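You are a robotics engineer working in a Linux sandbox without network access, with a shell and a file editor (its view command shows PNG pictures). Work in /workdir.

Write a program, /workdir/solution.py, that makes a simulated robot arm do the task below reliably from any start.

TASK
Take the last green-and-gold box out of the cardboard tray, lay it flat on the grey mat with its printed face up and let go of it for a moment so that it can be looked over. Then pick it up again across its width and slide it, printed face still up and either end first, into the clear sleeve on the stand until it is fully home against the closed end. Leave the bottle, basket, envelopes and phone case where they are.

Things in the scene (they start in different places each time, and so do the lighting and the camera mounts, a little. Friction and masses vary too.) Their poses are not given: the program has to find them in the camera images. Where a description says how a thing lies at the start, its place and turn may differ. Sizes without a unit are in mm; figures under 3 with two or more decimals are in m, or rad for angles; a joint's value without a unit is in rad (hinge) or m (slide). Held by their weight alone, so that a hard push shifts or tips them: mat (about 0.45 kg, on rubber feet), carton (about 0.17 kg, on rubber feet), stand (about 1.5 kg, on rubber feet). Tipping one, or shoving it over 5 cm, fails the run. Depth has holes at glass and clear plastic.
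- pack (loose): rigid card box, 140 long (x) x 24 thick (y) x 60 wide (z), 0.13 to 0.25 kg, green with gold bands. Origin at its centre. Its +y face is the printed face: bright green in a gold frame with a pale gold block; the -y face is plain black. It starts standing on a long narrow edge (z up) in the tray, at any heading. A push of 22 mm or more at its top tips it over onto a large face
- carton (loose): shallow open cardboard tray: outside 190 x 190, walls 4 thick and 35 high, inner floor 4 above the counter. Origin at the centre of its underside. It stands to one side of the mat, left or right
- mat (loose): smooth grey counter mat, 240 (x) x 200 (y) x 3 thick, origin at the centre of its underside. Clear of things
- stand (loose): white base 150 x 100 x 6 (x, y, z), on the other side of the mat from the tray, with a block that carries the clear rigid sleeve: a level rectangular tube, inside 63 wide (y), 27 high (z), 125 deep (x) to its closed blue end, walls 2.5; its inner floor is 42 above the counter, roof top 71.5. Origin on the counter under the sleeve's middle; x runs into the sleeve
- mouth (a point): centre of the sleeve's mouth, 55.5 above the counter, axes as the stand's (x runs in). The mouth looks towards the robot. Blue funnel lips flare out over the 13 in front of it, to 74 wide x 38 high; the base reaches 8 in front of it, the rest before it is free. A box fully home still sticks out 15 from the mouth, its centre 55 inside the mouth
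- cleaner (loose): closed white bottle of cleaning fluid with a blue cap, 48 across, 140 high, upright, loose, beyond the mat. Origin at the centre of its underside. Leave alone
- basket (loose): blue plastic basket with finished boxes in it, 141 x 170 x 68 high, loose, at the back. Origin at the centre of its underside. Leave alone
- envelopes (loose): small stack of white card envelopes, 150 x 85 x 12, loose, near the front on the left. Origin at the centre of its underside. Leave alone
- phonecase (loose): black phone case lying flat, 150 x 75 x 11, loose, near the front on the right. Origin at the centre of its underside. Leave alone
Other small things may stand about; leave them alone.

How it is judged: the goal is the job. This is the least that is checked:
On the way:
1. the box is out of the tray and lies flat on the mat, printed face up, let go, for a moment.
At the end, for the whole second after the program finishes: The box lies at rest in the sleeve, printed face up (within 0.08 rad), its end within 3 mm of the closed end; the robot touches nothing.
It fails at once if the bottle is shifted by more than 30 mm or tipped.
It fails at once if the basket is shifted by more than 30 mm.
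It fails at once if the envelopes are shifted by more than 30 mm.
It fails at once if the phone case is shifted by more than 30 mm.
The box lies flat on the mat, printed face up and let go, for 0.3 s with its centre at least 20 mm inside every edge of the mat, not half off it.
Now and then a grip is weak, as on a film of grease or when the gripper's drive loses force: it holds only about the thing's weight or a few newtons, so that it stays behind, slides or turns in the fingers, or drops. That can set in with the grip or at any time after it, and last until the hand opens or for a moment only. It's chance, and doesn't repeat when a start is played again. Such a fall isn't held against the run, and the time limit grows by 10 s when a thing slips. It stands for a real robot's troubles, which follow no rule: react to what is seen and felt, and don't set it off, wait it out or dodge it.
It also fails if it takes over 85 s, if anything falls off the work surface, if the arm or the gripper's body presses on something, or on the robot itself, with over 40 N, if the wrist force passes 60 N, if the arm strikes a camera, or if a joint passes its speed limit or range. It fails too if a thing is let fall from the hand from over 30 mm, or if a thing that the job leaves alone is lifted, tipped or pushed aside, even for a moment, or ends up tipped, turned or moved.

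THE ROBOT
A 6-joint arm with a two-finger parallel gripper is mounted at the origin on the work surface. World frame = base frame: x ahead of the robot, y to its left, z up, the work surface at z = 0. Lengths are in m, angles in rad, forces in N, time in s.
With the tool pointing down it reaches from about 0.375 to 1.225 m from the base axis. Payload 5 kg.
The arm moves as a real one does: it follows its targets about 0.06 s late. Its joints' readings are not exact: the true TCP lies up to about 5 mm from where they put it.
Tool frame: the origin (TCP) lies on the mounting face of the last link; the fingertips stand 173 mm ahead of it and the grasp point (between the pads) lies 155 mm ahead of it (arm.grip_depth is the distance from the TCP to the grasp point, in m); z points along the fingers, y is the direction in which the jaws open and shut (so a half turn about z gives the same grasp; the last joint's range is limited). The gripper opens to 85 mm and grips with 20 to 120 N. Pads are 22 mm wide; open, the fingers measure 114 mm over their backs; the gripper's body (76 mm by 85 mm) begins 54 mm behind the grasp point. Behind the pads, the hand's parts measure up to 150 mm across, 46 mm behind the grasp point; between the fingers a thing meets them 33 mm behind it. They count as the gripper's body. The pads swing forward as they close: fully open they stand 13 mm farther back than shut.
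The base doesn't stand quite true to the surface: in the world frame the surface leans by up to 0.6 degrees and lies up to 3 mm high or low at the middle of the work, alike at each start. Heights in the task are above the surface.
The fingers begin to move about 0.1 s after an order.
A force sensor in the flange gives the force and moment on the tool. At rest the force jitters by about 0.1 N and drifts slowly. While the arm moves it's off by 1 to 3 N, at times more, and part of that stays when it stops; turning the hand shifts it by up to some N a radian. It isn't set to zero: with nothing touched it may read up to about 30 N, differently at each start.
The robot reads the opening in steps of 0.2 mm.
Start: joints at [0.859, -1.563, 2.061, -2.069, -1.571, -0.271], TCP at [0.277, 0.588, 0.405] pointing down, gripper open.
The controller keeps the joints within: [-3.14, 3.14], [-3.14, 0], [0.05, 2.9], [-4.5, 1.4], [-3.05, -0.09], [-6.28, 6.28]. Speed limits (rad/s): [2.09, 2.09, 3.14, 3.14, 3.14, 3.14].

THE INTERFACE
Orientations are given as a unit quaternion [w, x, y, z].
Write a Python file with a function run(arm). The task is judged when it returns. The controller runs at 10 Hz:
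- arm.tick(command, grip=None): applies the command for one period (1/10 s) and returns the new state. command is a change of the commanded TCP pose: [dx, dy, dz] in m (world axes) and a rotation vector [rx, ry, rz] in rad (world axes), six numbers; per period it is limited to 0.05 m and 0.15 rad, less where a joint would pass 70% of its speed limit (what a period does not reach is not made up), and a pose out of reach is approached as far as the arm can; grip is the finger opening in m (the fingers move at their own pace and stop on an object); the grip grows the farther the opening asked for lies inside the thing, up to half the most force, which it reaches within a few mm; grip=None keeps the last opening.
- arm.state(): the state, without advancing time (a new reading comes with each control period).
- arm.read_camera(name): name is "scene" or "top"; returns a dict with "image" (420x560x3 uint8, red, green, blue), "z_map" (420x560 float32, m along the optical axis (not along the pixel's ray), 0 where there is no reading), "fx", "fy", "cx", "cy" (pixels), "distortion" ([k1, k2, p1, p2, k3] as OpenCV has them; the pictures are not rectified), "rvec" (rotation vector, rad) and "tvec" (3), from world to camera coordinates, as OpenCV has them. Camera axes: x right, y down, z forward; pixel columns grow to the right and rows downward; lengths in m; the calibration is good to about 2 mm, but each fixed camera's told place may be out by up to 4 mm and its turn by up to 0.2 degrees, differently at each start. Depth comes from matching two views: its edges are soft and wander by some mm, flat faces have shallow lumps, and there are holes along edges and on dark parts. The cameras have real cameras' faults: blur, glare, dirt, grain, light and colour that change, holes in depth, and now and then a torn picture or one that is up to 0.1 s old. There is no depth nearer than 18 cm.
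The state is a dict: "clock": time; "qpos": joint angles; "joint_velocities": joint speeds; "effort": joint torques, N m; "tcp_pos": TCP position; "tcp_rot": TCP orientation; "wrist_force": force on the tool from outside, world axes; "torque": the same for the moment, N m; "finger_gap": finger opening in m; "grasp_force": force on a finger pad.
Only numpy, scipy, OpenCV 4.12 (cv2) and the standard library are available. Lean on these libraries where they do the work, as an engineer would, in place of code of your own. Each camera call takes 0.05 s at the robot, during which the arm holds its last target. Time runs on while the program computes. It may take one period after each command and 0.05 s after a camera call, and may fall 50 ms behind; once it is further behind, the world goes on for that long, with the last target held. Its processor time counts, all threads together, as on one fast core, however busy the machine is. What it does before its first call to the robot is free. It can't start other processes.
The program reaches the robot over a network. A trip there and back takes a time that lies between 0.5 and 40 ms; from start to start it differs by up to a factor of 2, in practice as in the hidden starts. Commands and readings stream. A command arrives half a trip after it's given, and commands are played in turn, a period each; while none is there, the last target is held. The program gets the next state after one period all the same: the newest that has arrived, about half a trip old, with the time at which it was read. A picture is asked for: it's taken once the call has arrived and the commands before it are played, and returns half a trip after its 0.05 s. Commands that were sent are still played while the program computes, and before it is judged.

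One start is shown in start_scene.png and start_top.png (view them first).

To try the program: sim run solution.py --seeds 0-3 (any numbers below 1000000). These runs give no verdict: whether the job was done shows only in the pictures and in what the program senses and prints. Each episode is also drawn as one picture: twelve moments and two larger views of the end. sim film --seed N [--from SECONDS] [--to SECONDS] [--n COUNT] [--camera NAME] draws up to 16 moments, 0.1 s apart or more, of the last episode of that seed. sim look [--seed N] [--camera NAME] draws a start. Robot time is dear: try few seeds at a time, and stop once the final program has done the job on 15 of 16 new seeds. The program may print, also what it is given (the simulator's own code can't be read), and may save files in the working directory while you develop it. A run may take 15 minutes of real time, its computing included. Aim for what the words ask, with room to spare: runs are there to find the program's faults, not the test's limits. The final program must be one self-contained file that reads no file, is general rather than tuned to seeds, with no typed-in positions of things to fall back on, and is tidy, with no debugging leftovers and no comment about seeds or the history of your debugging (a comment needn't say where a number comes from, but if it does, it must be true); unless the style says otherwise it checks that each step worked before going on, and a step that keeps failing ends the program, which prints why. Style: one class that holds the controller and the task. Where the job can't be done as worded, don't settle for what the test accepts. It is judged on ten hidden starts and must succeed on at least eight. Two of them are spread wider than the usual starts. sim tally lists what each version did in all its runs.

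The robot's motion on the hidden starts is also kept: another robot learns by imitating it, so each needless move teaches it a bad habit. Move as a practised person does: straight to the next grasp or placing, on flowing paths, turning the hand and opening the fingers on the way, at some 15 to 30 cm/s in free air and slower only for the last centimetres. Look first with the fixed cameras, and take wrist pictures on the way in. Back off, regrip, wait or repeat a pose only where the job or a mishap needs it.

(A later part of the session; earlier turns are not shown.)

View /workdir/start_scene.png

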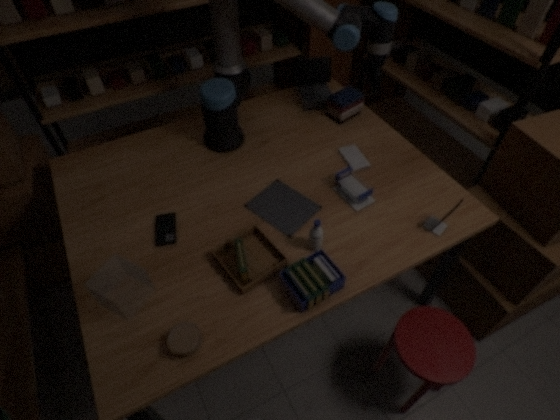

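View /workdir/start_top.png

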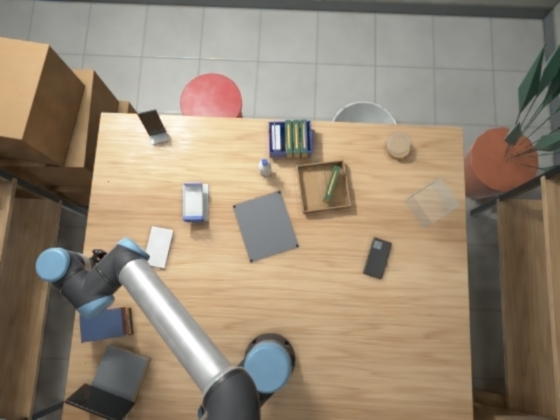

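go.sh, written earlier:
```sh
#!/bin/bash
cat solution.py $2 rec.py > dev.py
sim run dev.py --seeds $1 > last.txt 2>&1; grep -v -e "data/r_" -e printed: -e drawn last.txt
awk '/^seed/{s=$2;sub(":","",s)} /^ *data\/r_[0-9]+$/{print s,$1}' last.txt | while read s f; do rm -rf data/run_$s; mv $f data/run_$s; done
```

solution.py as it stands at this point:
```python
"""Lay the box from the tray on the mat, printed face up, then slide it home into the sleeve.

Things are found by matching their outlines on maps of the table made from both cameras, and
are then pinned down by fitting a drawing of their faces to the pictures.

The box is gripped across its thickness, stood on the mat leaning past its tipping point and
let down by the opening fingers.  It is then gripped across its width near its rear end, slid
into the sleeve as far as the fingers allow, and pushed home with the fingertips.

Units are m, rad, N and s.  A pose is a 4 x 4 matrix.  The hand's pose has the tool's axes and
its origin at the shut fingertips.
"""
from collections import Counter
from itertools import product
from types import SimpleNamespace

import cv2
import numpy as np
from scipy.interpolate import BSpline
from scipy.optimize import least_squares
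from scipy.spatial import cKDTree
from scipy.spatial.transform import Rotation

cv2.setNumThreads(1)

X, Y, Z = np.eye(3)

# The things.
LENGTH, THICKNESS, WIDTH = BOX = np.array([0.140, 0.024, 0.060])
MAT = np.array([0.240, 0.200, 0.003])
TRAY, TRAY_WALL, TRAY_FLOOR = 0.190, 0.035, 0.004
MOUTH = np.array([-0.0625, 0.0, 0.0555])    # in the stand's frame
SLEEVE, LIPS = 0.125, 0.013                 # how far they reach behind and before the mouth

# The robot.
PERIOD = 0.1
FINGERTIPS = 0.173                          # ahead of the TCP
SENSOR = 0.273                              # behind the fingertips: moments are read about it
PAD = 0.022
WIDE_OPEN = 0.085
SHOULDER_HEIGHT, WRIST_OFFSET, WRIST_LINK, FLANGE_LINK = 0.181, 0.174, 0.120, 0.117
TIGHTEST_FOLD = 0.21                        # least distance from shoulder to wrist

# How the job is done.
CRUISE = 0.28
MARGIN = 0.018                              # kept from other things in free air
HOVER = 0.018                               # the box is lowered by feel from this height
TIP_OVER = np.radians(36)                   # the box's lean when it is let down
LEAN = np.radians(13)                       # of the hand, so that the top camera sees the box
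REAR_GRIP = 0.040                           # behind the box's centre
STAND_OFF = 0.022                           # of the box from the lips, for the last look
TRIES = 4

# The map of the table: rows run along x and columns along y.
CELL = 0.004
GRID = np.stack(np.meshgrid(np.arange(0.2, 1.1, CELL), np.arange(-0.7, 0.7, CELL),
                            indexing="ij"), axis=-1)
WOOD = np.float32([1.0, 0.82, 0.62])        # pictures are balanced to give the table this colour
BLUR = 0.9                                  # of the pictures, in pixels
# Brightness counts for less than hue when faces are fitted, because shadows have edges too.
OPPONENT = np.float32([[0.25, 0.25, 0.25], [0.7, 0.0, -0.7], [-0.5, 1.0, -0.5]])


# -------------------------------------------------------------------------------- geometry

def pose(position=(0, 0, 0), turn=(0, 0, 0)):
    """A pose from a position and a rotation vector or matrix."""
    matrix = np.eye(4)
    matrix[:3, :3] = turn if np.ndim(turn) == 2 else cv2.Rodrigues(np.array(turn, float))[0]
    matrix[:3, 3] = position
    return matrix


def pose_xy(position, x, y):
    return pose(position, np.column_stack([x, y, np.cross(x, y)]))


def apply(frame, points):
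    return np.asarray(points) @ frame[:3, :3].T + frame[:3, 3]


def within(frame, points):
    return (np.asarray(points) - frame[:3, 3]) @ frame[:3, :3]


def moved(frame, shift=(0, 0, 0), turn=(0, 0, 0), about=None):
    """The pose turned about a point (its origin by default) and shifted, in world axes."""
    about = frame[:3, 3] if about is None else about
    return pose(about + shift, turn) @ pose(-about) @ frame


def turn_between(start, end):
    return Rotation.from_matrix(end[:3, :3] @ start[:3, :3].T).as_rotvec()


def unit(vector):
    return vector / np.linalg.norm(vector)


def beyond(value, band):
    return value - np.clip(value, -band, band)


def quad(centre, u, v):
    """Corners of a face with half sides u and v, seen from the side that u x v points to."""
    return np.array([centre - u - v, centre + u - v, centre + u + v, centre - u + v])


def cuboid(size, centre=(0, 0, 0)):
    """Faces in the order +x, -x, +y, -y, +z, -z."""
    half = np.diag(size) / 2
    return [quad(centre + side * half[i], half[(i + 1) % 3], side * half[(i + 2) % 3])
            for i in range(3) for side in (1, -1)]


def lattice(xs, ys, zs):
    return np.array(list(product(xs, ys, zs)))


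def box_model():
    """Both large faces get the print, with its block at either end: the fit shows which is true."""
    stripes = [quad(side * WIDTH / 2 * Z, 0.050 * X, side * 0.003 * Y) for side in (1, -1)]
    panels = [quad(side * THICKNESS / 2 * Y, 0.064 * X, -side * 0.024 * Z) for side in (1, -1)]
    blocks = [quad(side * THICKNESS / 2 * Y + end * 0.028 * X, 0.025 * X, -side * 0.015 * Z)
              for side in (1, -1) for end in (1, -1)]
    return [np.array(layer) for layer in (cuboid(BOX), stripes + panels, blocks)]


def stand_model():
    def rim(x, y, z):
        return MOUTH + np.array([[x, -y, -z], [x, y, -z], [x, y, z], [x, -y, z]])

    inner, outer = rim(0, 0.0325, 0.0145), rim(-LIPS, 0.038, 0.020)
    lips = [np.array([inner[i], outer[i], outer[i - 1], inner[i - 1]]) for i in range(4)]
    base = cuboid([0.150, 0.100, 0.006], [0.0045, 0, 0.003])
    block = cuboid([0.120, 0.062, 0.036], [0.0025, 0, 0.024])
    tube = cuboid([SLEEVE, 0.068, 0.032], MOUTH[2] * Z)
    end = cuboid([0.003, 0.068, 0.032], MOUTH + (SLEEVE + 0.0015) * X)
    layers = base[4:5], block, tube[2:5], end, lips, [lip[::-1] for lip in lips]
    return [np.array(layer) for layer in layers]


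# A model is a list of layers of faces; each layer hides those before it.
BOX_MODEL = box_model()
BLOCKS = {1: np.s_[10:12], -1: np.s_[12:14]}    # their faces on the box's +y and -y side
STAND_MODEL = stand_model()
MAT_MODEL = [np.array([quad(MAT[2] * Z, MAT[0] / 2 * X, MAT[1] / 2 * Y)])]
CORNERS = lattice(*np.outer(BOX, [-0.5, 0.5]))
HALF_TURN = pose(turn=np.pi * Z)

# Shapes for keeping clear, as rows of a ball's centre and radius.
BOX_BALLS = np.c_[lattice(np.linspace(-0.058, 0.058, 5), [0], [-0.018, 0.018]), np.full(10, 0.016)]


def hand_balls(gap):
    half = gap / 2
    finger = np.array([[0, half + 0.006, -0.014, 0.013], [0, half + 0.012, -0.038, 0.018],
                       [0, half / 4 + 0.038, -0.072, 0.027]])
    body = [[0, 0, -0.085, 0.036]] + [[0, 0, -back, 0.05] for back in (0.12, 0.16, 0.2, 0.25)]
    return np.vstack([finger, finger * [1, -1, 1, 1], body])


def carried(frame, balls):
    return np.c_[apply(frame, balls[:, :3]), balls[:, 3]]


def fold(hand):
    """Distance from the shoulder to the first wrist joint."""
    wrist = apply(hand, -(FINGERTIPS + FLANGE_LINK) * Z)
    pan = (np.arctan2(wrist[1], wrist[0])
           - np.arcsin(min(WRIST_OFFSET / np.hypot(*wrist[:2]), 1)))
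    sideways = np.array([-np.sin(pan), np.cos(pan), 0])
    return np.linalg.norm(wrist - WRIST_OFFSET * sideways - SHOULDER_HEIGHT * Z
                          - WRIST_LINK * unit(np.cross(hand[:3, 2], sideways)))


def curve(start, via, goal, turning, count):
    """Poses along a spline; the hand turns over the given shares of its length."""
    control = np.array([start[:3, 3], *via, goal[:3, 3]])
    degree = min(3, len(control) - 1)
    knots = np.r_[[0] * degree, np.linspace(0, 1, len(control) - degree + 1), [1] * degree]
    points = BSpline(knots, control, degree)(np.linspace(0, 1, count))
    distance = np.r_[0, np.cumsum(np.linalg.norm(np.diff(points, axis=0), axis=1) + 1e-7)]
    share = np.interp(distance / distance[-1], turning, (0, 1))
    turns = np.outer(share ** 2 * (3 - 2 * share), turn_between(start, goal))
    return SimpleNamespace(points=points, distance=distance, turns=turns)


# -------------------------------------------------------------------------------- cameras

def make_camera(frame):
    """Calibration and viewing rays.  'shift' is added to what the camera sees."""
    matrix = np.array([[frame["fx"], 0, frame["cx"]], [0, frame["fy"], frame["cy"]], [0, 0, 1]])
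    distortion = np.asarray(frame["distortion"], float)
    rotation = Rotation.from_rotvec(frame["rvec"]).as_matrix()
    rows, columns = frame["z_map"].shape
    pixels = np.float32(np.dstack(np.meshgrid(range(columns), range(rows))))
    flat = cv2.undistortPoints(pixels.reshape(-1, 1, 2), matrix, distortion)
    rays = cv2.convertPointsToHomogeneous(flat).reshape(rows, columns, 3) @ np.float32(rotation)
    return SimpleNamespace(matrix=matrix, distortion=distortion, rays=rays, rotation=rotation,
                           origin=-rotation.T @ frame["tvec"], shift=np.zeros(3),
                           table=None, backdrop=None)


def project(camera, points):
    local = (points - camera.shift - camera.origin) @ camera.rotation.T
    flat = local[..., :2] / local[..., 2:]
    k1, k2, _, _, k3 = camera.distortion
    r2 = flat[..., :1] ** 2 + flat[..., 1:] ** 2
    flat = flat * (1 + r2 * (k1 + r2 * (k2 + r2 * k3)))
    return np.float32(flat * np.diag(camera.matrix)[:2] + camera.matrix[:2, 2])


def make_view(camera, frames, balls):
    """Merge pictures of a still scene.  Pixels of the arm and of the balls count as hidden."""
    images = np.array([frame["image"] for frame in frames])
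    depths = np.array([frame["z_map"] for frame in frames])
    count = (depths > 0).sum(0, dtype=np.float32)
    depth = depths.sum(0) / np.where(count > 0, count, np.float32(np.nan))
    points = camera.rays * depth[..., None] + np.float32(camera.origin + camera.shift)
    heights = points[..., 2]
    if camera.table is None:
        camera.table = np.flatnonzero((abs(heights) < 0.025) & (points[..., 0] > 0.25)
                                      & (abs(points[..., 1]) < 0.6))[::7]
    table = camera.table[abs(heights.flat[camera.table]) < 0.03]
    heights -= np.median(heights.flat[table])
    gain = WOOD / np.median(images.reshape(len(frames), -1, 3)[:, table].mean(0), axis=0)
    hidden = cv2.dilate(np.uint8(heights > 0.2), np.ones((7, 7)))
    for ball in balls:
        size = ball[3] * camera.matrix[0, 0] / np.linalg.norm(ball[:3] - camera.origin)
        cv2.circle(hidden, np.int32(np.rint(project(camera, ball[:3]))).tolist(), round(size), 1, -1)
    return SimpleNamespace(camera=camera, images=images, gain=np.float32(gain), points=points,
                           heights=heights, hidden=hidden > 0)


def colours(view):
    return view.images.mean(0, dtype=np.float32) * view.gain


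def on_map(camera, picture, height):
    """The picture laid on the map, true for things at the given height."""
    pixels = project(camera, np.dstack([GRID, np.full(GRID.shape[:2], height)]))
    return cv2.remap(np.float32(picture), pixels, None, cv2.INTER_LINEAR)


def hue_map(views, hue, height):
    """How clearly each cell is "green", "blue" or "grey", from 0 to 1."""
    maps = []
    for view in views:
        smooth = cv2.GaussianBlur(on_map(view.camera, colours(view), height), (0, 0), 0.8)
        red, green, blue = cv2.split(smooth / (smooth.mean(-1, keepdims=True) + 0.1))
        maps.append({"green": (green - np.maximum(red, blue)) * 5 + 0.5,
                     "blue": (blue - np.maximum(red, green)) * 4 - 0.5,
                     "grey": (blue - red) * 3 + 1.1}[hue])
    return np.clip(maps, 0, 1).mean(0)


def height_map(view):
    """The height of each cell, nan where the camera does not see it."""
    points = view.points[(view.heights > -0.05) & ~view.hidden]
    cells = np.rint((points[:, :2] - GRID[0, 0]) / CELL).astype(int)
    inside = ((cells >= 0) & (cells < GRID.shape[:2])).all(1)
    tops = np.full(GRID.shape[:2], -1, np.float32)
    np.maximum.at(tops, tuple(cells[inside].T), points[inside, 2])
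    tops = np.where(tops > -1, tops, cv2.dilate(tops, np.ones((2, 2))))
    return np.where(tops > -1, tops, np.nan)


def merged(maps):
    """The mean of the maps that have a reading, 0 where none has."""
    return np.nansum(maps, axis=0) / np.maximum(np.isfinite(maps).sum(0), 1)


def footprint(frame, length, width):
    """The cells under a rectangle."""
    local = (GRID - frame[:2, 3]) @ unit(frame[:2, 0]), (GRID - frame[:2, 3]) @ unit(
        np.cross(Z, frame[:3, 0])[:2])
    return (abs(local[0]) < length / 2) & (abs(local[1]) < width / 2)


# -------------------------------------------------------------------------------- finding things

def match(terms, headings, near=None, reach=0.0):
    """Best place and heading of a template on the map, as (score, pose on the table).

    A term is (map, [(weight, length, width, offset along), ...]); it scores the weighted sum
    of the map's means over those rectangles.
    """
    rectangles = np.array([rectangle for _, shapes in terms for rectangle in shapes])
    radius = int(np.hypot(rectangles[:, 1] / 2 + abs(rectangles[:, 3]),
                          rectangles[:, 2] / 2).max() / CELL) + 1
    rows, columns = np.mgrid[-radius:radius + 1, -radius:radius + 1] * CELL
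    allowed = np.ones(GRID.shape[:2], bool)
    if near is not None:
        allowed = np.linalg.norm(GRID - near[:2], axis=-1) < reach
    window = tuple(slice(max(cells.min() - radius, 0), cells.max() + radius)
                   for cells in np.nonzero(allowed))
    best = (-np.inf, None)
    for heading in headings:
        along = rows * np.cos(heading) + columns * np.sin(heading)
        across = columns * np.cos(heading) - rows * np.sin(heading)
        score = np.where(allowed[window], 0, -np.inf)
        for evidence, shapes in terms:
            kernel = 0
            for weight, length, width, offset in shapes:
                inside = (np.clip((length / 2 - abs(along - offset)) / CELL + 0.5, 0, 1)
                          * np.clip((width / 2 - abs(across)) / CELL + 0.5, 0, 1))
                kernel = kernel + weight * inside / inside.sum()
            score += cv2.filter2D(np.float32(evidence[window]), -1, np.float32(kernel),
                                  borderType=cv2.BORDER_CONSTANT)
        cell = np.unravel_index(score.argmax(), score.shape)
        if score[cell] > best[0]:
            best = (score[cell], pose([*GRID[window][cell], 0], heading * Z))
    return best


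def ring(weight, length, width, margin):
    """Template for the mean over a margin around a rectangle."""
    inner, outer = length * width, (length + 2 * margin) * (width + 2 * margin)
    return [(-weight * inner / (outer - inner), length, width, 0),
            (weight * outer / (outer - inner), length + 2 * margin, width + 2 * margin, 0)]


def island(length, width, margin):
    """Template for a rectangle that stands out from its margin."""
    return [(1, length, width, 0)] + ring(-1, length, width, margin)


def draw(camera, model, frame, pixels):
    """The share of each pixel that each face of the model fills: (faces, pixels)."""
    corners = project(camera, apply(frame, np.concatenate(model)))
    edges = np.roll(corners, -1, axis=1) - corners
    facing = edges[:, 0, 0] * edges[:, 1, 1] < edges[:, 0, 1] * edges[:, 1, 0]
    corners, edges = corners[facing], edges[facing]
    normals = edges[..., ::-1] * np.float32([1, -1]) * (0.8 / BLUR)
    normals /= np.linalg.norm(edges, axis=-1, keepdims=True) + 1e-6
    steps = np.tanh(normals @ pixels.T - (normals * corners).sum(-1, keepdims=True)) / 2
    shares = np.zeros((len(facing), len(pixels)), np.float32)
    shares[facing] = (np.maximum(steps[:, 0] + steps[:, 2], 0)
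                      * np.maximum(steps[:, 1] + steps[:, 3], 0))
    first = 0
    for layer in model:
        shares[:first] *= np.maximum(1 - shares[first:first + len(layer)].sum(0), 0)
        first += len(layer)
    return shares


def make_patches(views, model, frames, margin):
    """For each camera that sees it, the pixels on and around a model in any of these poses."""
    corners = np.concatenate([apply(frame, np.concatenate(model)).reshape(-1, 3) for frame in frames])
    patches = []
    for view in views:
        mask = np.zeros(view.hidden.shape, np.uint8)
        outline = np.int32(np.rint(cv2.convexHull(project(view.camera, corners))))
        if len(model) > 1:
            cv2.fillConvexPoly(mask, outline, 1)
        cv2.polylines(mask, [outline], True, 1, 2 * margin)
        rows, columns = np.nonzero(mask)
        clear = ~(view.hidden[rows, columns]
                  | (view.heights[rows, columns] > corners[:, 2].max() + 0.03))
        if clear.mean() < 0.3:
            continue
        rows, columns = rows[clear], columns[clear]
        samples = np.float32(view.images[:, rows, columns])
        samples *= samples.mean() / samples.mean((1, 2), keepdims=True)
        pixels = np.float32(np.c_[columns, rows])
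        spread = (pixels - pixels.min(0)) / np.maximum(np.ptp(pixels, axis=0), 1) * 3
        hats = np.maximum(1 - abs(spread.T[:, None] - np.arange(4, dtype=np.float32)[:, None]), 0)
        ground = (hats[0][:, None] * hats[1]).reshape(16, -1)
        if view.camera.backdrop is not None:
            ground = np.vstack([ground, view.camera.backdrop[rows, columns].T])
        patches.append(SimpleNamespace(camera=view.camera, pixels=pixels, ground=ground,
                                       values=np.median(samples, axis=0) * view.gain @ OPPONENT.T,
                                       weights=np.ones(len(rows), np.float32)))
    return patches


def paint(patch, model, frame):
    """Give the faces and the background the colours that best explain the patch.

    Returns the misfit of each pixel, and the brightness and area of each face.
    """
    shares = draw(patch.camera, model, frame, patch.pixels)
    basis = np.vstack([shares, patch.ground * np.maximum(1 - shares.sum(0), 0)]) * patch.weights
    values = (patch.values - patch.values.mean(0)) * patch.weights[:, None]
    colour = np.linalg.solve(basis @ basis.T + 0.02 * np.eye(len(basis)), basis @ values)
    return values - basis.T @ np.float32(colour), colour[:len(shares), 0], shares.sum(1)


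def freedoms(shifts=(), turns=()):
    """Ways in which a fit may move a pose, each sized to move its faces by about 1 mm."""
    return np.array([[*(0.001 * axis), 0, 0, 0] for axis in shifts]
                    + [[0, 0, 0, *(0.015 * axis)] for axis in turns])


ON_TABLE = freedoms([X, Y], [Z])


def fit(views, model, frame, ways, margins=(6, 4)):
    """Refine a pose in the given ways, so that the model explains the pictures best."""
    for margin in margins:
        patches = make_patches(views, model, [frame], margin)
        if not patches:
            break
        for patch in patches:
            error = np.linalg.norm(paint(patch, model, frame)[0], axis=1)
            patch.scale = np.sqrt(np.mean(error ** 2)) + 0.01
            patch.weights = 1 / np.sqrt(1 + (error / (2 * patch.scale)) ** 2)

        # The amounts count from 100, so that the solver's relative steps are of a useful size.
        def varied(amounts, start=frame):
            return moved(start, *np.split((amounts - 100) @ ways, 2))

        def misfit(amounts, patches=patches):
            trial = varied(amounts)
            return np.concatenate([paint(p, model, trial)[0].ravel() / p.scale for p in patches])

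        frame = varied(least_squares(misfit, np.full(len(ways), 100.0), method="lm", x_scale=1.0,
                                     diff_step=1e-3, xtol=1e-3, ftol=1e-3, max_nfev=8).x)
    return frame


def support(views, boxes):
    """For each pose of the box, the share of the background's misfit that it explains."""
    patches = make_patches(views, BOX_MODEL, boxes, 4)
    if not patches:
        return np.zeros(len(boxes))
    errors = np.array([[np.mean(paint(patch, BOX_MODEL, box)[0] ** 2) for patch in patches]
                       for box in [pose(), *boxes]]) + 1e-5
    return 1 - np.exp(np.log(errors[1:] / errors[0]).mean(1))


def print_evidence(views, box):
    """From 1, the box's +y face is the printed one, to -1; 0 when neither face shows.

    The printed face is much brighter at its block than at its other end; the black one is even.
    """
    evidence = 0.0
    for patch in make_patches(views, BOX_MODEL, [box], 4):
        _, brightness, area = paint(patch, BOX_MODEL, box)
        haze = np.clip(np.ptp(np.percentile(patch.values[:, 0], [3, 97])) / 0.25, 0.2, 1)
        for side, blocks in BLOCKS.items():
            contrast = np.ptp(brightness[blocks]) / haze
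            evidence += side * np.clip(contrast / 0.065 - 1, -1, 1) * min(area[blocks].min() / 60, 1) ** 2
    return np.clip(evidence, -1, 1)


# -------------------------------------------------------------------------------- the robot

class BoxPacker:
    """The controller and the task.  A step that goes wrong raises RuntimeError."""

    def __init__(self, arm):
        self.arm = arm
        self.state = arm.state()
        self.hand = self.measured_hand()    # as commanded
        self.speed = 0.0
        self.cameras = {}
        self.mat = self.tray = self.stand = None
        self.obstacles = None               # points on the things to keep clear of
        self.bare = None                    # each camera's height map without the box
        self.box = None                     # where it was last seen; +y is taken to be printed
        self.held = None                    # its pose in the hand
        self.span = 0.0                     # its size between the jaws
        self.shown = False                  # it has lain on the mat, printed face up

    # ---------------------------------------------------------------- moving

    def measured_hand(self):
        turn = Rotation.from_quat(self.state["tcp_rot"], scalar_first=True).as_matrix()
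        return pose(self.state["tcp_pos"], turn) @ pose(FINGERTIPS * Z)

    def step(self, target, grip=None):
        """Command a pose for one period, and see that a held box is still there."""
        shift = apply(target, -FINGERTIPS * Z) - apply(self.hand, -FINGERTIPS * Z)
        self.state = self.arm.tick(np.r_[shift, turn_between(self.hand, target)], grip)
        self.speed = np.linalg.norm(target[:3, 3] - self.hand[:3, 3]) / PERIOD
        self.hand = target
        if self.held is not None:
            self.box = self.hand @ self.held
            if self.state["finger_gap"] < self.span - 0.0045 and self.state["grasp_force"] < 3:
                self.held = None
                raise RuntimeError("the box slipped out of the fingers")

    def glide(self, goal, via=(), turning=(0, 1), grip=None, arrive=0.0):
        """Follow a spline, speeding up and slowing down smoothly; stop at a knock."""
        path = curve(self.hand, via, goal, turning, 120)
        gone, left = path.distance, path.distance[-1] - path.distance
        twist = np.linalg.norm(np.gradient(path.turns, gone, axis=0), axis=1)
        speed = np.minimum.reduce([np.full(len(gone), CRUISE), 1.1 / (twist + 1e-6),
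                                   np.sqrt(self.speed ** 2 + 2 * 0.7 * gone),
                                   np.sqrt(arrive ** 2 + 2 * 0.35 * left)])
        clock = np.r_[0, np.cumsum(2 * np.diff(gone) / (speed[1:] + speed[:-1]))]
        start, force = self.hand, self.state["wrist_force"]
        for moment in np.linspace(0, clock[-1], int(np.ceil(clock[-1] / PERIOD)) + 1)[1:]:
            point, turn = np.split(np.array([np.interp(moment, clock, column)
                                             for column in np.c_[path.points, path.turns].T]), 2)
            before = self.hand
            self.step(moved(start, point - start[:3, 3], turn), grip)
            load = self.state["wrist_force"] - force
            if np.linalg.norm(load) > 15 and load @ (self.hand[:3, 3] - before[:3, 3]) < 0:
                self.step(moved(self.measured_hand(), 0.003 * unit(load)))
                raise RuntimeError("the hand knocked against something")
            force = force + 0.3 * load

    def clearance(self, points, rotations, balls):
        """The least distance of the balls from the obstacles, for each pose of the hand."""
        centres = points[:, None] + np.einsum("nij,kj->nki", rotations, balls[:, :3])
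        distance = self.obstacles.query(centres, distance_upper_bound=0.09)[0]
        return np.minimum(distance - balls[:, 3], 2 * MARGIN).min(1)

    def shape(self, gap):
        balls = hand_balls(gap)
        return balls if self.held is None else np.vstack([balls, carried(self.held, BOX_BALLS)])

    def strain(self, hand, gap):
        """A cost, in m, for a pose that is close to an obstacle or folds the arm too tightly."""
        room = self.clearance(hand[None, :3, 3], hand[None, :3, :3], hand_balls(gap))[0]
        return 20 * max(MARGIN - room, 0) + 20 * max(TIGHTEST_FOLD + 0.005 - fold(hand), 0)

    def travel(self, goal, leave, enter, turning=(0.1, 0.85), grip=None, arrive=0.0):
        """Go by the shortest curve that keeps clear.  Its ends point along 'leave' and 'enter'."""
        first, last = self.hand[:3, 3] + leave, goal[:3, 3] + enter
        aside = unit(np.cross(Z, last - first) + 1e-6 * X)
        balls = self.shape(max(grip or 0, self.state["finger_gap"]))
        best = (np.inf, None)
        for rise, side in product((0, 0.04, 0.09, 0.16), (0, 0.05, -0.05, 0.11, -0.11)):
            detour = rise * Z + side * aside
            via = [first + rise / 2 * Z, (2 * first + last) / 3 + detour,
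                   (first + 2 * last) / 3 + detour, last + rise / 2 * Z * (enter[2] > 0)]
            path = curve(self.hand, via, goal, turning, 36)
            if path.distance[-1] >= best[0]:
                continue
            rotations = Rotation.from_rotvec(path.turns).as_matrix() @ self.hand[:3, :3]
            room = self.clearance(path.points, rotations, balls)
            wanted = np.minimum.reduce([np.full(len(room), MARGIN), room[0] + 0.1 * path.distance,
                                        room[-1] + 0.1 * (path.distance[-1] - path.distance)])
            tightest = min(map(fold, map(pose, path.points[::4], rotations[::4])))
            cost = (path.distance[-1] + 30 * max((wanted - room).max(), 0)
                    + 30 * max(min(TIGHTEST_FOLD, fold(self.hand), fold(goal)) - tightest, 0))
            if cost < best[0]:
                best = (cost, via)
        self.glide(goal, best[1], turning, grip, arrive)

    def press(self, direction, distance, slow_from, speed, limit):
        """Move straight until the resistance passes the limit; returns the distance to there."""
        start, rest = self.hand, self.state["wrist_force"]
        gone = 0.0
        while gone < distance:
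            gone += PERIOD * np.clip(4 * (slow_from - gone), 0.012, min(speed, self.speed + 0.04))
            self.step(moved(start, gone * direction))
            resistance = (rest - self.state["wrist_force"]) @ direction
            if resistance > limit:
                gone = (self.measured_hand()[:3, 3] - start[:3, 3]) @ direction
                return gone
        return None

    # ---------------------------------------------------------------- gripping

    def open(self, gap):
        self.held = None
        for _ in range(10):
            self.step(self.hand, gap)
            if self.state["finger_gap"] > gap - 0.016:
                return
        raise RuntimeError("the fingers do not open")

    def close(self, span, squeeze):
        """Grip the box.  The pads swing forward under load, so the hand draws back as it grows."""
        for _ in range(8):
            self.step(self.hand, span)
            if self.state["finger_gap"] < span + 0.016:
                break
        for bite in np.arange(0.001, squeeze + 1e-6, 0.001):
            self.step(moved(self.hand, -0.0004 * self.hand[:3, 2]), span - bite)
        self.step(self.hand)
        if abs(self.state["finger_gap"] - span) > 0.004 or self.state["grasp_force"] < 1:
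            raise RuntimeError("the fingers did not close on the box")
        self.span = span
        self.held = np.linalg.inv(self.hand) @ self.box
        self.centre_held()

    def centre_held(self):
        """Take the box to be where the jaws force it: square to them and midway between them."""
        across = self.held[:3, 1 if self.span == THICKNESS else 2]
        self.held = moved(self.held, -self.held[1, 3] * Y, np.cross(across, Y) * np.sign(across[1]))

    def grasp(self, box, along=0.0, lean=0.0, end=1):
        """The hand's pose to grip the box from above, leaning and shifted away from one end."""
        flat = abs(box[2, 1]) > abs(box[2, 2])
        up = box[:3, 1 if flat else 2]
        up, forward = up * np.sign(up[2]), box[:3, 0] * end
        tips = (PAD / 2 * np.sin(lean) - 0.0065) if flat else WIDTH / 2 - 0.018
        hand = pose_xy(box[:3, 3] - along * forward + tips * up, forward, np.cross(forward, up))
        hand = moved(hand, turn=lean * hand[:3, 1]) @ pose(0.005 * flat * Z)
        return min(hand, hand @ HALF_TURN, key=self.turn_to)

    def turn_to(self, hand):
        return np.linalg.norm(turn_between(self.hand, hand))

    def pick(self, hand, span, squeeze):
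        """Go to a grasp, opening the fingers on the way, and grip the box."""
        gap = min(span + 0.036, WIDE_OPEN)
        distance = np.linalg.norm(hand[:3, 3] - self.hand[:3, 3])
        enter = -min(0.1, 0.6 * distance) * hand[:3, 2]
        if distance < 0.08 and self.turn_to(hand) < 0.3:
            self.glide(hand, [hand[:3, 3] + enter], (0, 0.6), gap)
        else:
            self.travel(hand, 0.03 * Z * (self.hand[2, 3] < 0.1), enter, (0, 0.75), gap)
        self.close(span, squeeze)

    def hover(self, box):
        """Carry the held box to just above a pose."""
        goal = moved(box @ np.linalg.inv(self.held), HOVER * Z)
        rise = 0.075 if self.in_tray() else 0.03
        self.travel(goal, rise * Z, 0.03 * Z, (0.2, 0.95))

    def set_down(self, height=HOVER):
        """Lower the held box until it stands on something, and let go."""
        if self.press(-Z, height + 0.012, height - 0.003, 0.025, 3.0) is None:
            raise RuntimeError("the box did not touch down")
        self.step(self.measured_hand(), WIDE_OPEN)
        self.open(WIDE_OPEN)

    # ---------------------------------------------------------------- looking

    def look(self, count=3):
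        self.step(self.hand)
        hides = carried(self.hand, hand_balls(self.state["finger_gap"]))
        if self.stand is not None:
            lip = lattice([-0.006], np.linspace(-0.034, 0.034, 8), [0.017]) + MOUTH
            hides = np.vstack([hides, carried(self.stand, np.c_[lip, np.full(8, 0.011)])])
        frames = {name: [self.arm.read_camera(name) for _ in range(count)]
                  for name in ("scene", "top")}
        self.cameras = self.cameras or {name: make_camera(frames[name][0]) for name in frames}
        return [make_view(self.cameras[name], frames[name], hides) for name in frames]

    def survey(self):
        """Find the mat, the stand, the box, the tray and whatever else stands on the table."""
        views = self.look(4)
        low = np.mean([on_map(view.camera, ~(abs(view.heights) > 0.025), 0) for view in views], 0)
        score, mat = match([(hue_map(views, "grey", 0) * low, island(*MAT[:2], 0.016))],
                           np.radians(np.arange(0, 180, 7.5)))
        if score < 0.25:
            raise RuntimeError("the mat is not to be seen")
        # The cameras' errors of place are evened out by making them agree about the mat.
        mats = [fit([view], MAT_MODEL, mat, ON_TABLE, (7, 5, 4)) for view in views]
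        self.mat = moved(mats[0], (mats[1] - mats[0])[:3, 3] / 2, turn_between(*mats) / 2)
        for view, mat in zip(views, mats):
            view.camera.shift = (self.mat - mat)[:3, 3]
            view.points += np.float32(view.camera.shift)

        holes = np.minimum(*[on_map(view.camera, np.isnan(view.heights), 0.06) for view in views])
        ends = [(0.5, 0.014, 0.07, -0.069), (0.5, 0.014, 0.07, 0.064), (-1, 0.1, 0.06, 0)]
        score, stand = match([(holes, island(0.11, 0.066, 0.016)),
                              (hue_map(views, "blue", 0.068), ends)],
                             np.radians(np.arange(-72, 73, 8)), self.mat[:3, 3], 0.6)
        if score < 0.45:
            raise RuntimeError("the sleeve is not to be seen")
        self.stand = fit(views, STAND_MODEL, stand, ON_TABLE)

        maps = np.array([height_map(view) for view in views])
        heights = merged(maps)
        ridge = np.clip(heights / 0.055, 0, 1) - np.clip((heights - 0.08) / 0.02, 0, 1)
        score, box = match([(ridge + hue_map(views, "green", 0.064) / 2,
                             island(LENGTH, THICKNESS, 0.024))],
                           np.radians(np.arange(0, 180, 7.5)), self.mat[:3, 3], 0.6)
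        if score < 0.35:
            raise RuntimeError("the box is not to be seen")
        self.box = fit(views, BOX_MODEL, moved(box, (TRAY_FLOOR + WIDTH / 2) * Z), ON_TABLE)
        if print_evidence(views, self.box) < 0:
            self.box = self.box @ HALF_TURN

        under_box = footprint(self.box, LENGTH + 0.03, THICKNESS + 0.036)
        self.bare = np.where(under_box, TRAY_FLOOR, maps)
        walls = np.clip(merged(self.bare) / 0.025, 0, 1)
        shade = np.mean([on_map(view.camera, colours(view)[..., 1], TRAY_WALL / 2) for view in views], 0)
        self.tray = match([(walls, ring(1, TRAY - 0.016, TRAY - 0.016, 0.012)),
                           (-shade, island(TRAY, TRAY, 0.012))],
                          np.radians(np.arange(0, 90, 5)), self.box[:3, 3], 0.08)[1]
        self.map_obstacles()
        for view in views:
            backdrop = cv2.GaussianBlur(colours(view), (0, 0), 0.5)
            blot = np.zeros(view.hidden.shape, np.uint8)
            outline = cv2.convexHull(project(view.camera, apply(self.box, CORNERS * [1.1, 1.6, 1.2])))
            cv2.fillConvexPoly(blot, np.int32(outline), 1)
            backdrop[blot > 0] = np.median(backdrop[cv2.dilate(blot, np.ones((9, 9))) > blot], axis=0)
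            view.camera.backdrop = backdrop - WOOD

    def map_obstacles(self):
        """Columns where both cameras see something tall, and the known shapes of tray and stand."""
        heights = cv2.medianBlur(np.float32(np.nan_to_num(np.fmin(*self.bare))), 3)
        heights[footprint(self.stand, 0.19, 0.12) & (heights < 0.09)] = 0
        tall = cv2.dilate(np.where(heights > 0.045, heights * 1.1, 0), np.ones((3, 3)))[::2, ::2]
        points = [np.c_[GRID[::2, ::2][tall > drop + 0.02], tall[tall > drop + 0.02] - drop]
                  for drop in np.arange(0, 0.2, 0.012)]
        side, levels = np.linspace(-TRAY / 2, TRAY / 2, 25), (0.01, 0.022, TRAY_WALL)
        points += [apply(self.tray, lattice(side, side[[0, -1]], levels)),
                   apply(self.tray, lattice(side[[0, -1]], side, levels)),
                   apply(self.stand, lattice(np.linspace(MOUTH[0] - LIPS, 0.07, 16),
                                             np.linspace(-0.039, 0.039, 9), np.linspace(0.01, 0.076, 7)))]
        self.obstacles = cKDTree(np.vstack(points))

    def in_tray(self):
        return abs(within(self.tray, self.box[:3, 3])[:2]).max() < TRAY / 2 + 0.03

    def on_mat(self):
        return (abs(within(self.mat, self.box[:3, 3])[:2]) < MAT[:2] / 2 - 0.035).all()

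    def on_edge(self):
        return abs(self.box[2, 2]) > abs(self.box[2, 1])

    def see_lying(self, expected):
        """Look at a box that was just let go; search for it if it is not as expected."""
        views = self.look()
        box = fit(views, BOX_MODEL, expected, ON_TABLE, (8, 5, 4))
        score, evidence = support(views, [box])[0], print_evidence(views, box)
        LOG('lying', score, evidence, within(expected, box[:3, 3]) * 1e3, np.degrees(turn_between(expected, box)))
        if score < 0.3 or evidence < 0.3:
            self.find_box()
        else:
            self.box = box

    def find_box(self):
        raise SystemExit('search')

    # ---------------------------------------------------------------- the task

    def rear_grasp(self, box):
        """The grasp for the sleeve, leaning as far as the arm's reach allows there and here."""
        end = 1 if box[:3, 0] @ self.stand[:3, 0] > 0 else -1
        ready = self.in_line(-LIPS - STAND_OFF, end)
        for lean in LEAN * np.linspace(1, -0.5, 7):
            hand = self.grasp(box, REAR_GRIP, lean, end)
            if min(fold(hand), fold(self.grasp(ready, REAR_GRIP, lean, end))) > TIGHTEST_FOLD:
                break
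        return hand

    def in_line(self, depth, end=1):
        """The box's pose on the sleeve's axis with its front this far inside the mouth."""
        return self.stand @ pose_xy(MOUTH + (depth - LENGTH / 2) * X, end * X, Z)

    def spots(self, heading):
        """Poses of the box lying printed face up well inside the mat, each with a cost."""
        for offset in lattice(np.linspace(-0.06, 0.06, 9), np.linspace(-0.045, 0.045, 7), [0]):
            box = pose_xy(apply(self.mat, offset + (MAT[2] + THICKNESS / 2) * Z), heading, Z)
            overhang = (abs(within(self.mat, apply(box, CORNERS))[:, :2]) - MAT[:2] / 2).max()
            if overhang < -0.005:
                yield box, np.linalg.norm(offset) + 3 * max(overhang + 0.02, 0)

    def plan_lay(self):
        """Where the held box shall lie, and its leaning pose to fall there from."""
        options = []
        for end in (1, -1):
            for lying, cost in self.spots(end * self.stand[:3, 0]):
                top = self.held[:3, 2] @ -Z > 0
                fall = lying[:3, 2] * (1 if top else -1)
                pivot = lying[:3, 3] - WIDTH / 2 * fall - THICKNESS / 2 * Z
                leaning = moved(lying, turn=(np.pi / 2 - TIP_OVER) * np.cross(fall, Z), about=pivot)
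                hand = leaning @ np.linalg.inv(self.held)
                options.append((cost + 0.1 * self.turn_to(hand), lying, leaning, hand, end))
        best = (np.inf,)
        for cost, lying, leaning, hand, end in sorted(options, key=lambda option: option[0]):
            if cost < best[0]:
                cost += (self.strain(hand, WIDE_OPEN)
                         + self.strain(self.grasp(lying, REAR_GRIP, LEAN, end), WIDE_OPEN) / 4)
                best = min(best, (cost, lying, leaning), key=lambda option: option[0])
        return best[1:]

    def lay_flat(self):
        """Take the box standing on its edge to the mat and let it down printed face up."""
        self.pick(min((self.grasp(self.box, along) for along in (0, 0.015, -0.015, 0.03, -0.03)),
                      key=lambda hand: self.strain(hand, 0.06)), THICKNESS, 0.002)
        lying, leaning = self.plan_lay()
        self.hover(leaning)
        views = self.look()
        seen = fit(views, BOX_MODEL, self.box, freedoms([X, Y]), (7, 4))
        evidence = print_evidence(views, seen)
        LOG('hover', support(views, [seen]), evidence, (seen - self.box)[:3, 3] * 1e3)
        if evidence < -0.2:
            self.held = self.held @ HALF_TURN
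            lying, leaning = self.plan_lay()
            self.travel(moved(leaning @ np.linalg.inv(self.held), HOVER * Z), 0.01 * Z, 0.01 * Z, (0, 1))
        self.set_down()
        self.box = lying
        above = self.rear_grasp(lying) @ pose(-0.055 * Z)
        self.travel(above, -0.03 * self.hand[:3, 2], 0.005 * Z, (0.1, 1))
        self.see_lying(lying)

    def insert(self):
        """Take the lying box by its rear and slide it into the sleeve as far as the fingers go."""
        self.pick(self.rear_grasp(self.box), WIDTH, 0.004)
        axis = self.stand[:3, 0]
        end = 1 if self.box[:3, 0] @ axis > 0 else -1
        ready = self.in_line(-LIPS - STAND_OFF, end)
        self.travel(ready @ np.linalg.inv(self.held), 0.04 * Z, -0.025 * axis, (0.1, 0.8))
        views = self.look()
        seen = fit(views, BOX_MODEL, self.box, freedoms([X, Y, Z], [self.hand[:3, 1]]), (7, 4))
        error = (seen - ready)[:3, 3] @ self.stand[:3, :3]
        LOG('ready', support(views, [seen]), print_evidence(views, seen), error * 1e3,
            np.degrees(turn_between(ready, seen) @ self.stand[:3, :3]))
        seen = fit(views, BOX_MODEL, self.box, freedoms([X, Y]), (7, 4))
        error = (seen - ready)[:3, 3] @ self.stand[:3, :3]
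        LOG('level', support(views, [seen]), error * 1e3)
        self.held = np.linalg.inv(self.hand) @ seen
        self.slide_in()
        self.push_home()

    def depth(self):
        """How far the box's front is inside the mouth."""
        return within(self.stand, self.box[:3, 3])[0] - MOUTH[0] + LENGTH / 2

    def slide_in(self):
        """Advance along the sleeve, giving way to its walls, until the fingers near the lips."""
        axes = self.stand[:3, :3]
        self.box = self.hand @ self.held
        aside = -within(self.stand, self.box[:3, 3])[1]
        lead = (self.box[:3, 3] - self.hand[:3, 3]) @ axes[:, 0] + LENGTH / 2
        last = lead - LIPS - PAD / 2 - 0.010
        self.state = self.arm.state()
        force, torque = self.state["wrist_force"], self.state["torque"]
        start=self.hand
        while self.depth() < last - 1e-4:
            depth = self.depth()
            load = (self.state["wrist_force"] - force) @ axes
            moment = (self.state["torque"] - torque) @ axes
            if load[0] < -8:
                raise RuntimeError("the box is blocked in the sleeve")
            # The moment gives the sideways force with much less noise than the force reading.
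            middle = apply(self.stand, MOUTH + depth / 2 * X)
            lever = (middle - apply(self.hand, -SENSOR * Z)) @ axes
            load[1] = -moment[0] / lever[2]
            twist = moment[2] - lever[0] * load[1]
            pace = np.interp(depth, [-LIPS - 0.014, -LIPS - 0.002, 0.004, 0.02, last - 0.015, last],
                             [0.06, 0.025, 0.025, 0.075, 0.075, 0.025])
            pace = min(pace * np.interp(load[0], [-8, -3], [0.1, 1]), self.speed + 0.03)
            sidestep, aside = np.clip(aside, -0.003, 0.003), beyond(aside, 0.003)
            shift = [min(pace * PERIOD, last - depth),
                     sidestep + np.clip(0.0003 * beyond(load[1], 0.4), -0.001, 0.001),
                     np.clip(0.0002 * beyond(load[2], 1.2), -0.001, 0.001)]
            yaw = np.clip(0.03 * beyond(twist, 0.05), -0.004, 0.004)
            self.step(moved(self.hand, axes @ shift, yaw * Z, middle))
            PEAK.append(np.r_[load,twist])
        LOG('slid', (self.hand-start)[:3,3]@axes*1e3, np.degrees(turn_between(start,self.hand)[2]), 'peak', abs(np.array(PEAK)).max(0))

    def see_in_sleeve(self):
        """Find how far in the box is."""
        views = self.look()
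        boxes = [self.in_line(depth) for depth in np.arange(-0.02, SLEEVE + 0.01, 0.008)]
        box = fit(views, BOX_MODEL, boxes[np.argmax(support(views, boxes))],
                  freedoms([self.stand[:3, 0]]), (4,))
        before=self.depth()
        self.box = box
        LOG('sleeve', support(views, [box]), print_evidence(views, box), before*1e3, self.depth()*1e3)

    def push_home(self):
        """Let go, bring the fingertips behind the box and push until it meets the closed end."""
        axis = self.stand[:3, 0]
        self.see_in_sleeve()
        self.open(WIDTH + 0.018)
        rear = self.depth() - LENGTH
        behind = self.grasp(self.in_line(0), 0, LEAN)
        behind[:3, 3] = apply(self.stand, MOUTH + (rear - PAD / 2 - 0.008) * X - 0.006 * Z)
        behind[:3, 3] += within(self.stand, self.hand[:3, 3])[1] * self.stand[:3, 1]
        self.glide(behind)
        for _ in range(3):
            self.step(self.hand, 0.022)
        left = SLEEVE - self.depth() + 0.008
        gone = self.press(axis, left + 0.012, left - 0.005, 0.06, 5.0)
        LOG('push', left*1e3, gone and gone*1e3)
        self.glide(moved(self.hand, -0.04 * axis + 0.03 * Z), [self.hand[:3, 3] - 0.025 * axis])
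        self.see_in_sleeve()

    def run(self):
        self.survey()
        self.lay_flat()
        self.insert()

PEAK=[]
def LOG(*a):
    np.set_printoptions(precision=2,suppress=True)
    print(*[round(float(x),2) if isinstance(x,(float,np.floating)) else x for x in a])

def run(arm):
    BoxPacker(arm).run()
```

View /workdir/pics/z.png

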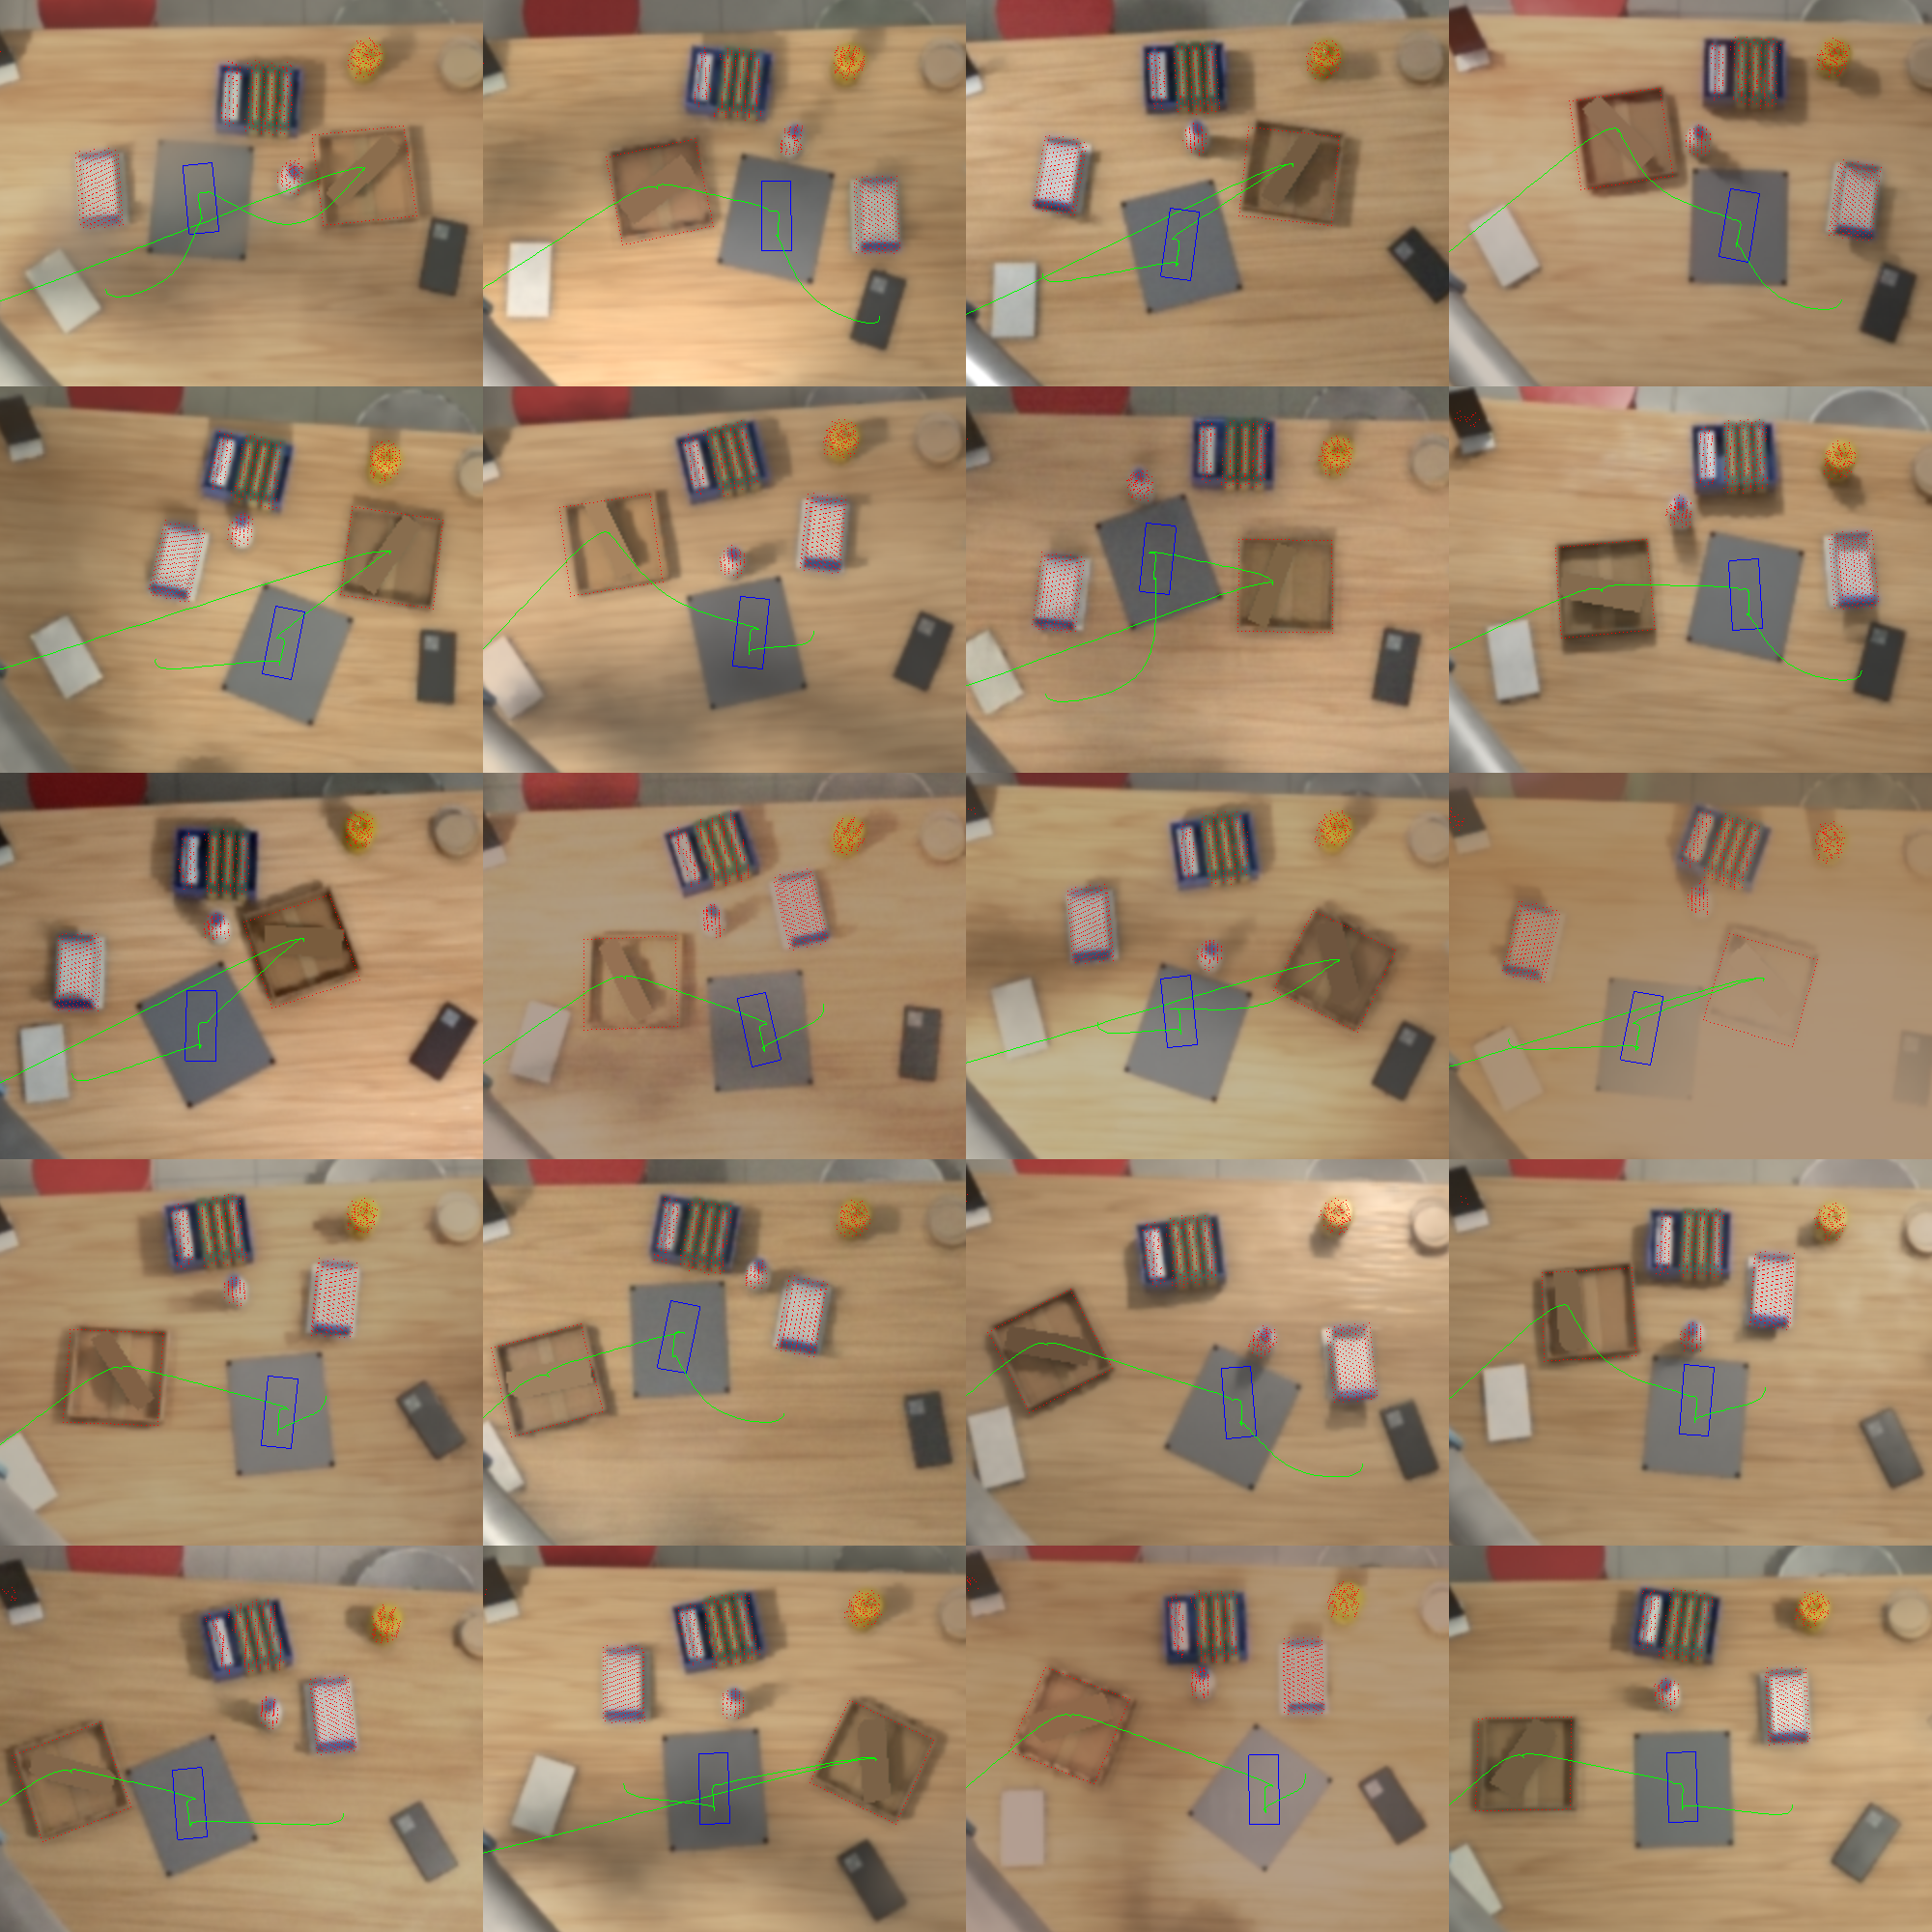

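```bash
cd /workdir; python3 - <<'E'
s=open('solution.py').read()
s=s.replace("""        tall = cv2.dilate(np.where(heights > 0.045, heights * 1.1, 0), np.ones((3, 3)))[::2, ::2]
""","""        # Depth rounds off narrow things, so the taller they are the more they are widened.
        tall = np.maximum(*[cv2.dilate(np.where(heights > above, heights * 1.12, 0),
                                       cv2.getStructuringElement(cv2.MORPH_ELLIPSE, (size, size)))
                            for above, size in ((0.045, 3), (0.085, 7))])[::2, ::2]
""")
open('solution.py','w').write(s)
E
./go.sh 0,6,7,11
```

```text
seed 0: ran (23.98 s, 0.63 s of it while the program computed)
  peaks (forces smoothed over 0.04 s; joint_speed as a share of its limit): {'wrist_N': 22.92, 'joint_speed': 0.4}
    hover [0.55] 1.0 [-0.21 -0.69  0.  ]
    lying 0.71 1.0 [ 1.52  0.   -1.04] [ 0.    0.   -2.21]
    ready [0.56] 0.96 [-0.64 -1.19  5.87] [-0.    4.31  0.  ]
    level [0.5] [-0.27  0.    0.  ]
    slid [110.24   3.74  -0.27] -0.4 peak [5.   4.26 2.56 0.22]
    sleeve [0.62] 0.2 74.96 77.08
    push 55.92 57.02
    sleeve [0.59] 1.0 77.08 122.21
seed 6: ran (12.42 s, 0.63 s of it while the program computed)
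  peaks (forces smoothed over 0.04 s; joint_speed as a share of its limit): {'wrist_N': 14.84, 'joint_speed': 0.31}
    hover [0.48] -0.02 [-0.05 -3.16  0.  ]
    lying 0.39 -0.32 [1.97 0.   0.33] [ 0.    0.   -0.18]
    Traceback (most recent call last):
      File "/workdir/dev.py", line 911, in run
        try: _run(r)
             ~~~~^^^
      File "/workdir/dev.py", line 888, in run
        BoxPacker(arm).run()
        ~~~~~~~~~~~~~~~~~~^^
      File "/workdir/dev.py", line 879, in run
        self.lay_flat()
        ~~~~~~~~~~~~~^^
      File "/workdir/dev.py", line 905, in g
        s.arm.put('mark',name,{k:getattr(s,k) for k in ('hand','box','held','stand','mat','tray','span')});return f(s,*a,**k)
                                                                                                                  ~^^^^^^^^^^
      File "/workdir/dev.py", line 791, in lay_flat
        self.see_lying(lying)
        ~~~~~~~~~~~~~~^^^^^^^
      File "/workdir/dev.py", line 723, in see_lying
        self.find_box()
        ~~~~~~~~~~~~~^^
      File "/workdir/dev.py", line 905, in g
        s.arm.put('mark',name,{k:getattr(s,k) for k in ('hand','box','held','stand','mat','tray','span')});return f(s,*a,**k)
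                                                                                                                  ~^^^^^^^^^^
      File "/workdir/dev.py", line 728, in find_box
        raise SystemExit('search')
    SystemExit: search
seed 7: ran (23.18 s, 0.62 s of it while the program computed)
  peaks (forces smoothed over 0.04 s; joint_speed as a share of its limit): {'wrist_N': 25.89, 'joint_speed': 0.39}
    hover [0.4] 0.77 [ 2.04 -0.36  0.  ]
    lying 0.56 1.0 [ 3.46  0.   -0.01] [ 0.    0.   -0.75]
    ready [0.52] 1.0 [-1.32  1.34  0.01] [-0.   -2.08  0.  ]
    level [0.5] [-1.61  1.22  0.  ]
    slid [110.24  -1.22   0.  ] 0.0 peak [1.63 0.23 1.14 0.03]
    sleeve [0.19] 0.95 73.63 70.35
    push 62.65 68.69
    sleeve [0.41] 1.0 70.35 128.77
seed 11: ran (23.28 s, 0.68 s of it while the program computed)
  peaks (forces smoothed over 0.04 s; joint_speed as a share of its limit): {'wrist_N': 38.84, 'joint_speed': 0.39}
    hover [0.41] 0.13 [ 0.36 -4.61  0.  ]
    lying 0.33 1.0 [2.48 0.   5.37] [0.   0.   1.95]
    ready [0.62] 1.0 [ 4.06 -4.31  0.7 ] [ 0.   -2.49 -0.  ]
    level [0.6] [ 3.75 -4.07  0.  ]
    slid [110.24   8.     0.  ] -0.22 peak [2.9  4.43 1.18 0.12]
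    sleeve [0.33] -0.06 78.97 76.64
    push 56.36 59.58
    sleeve [0.45] 1.0 76.64 124.0
4 run
```

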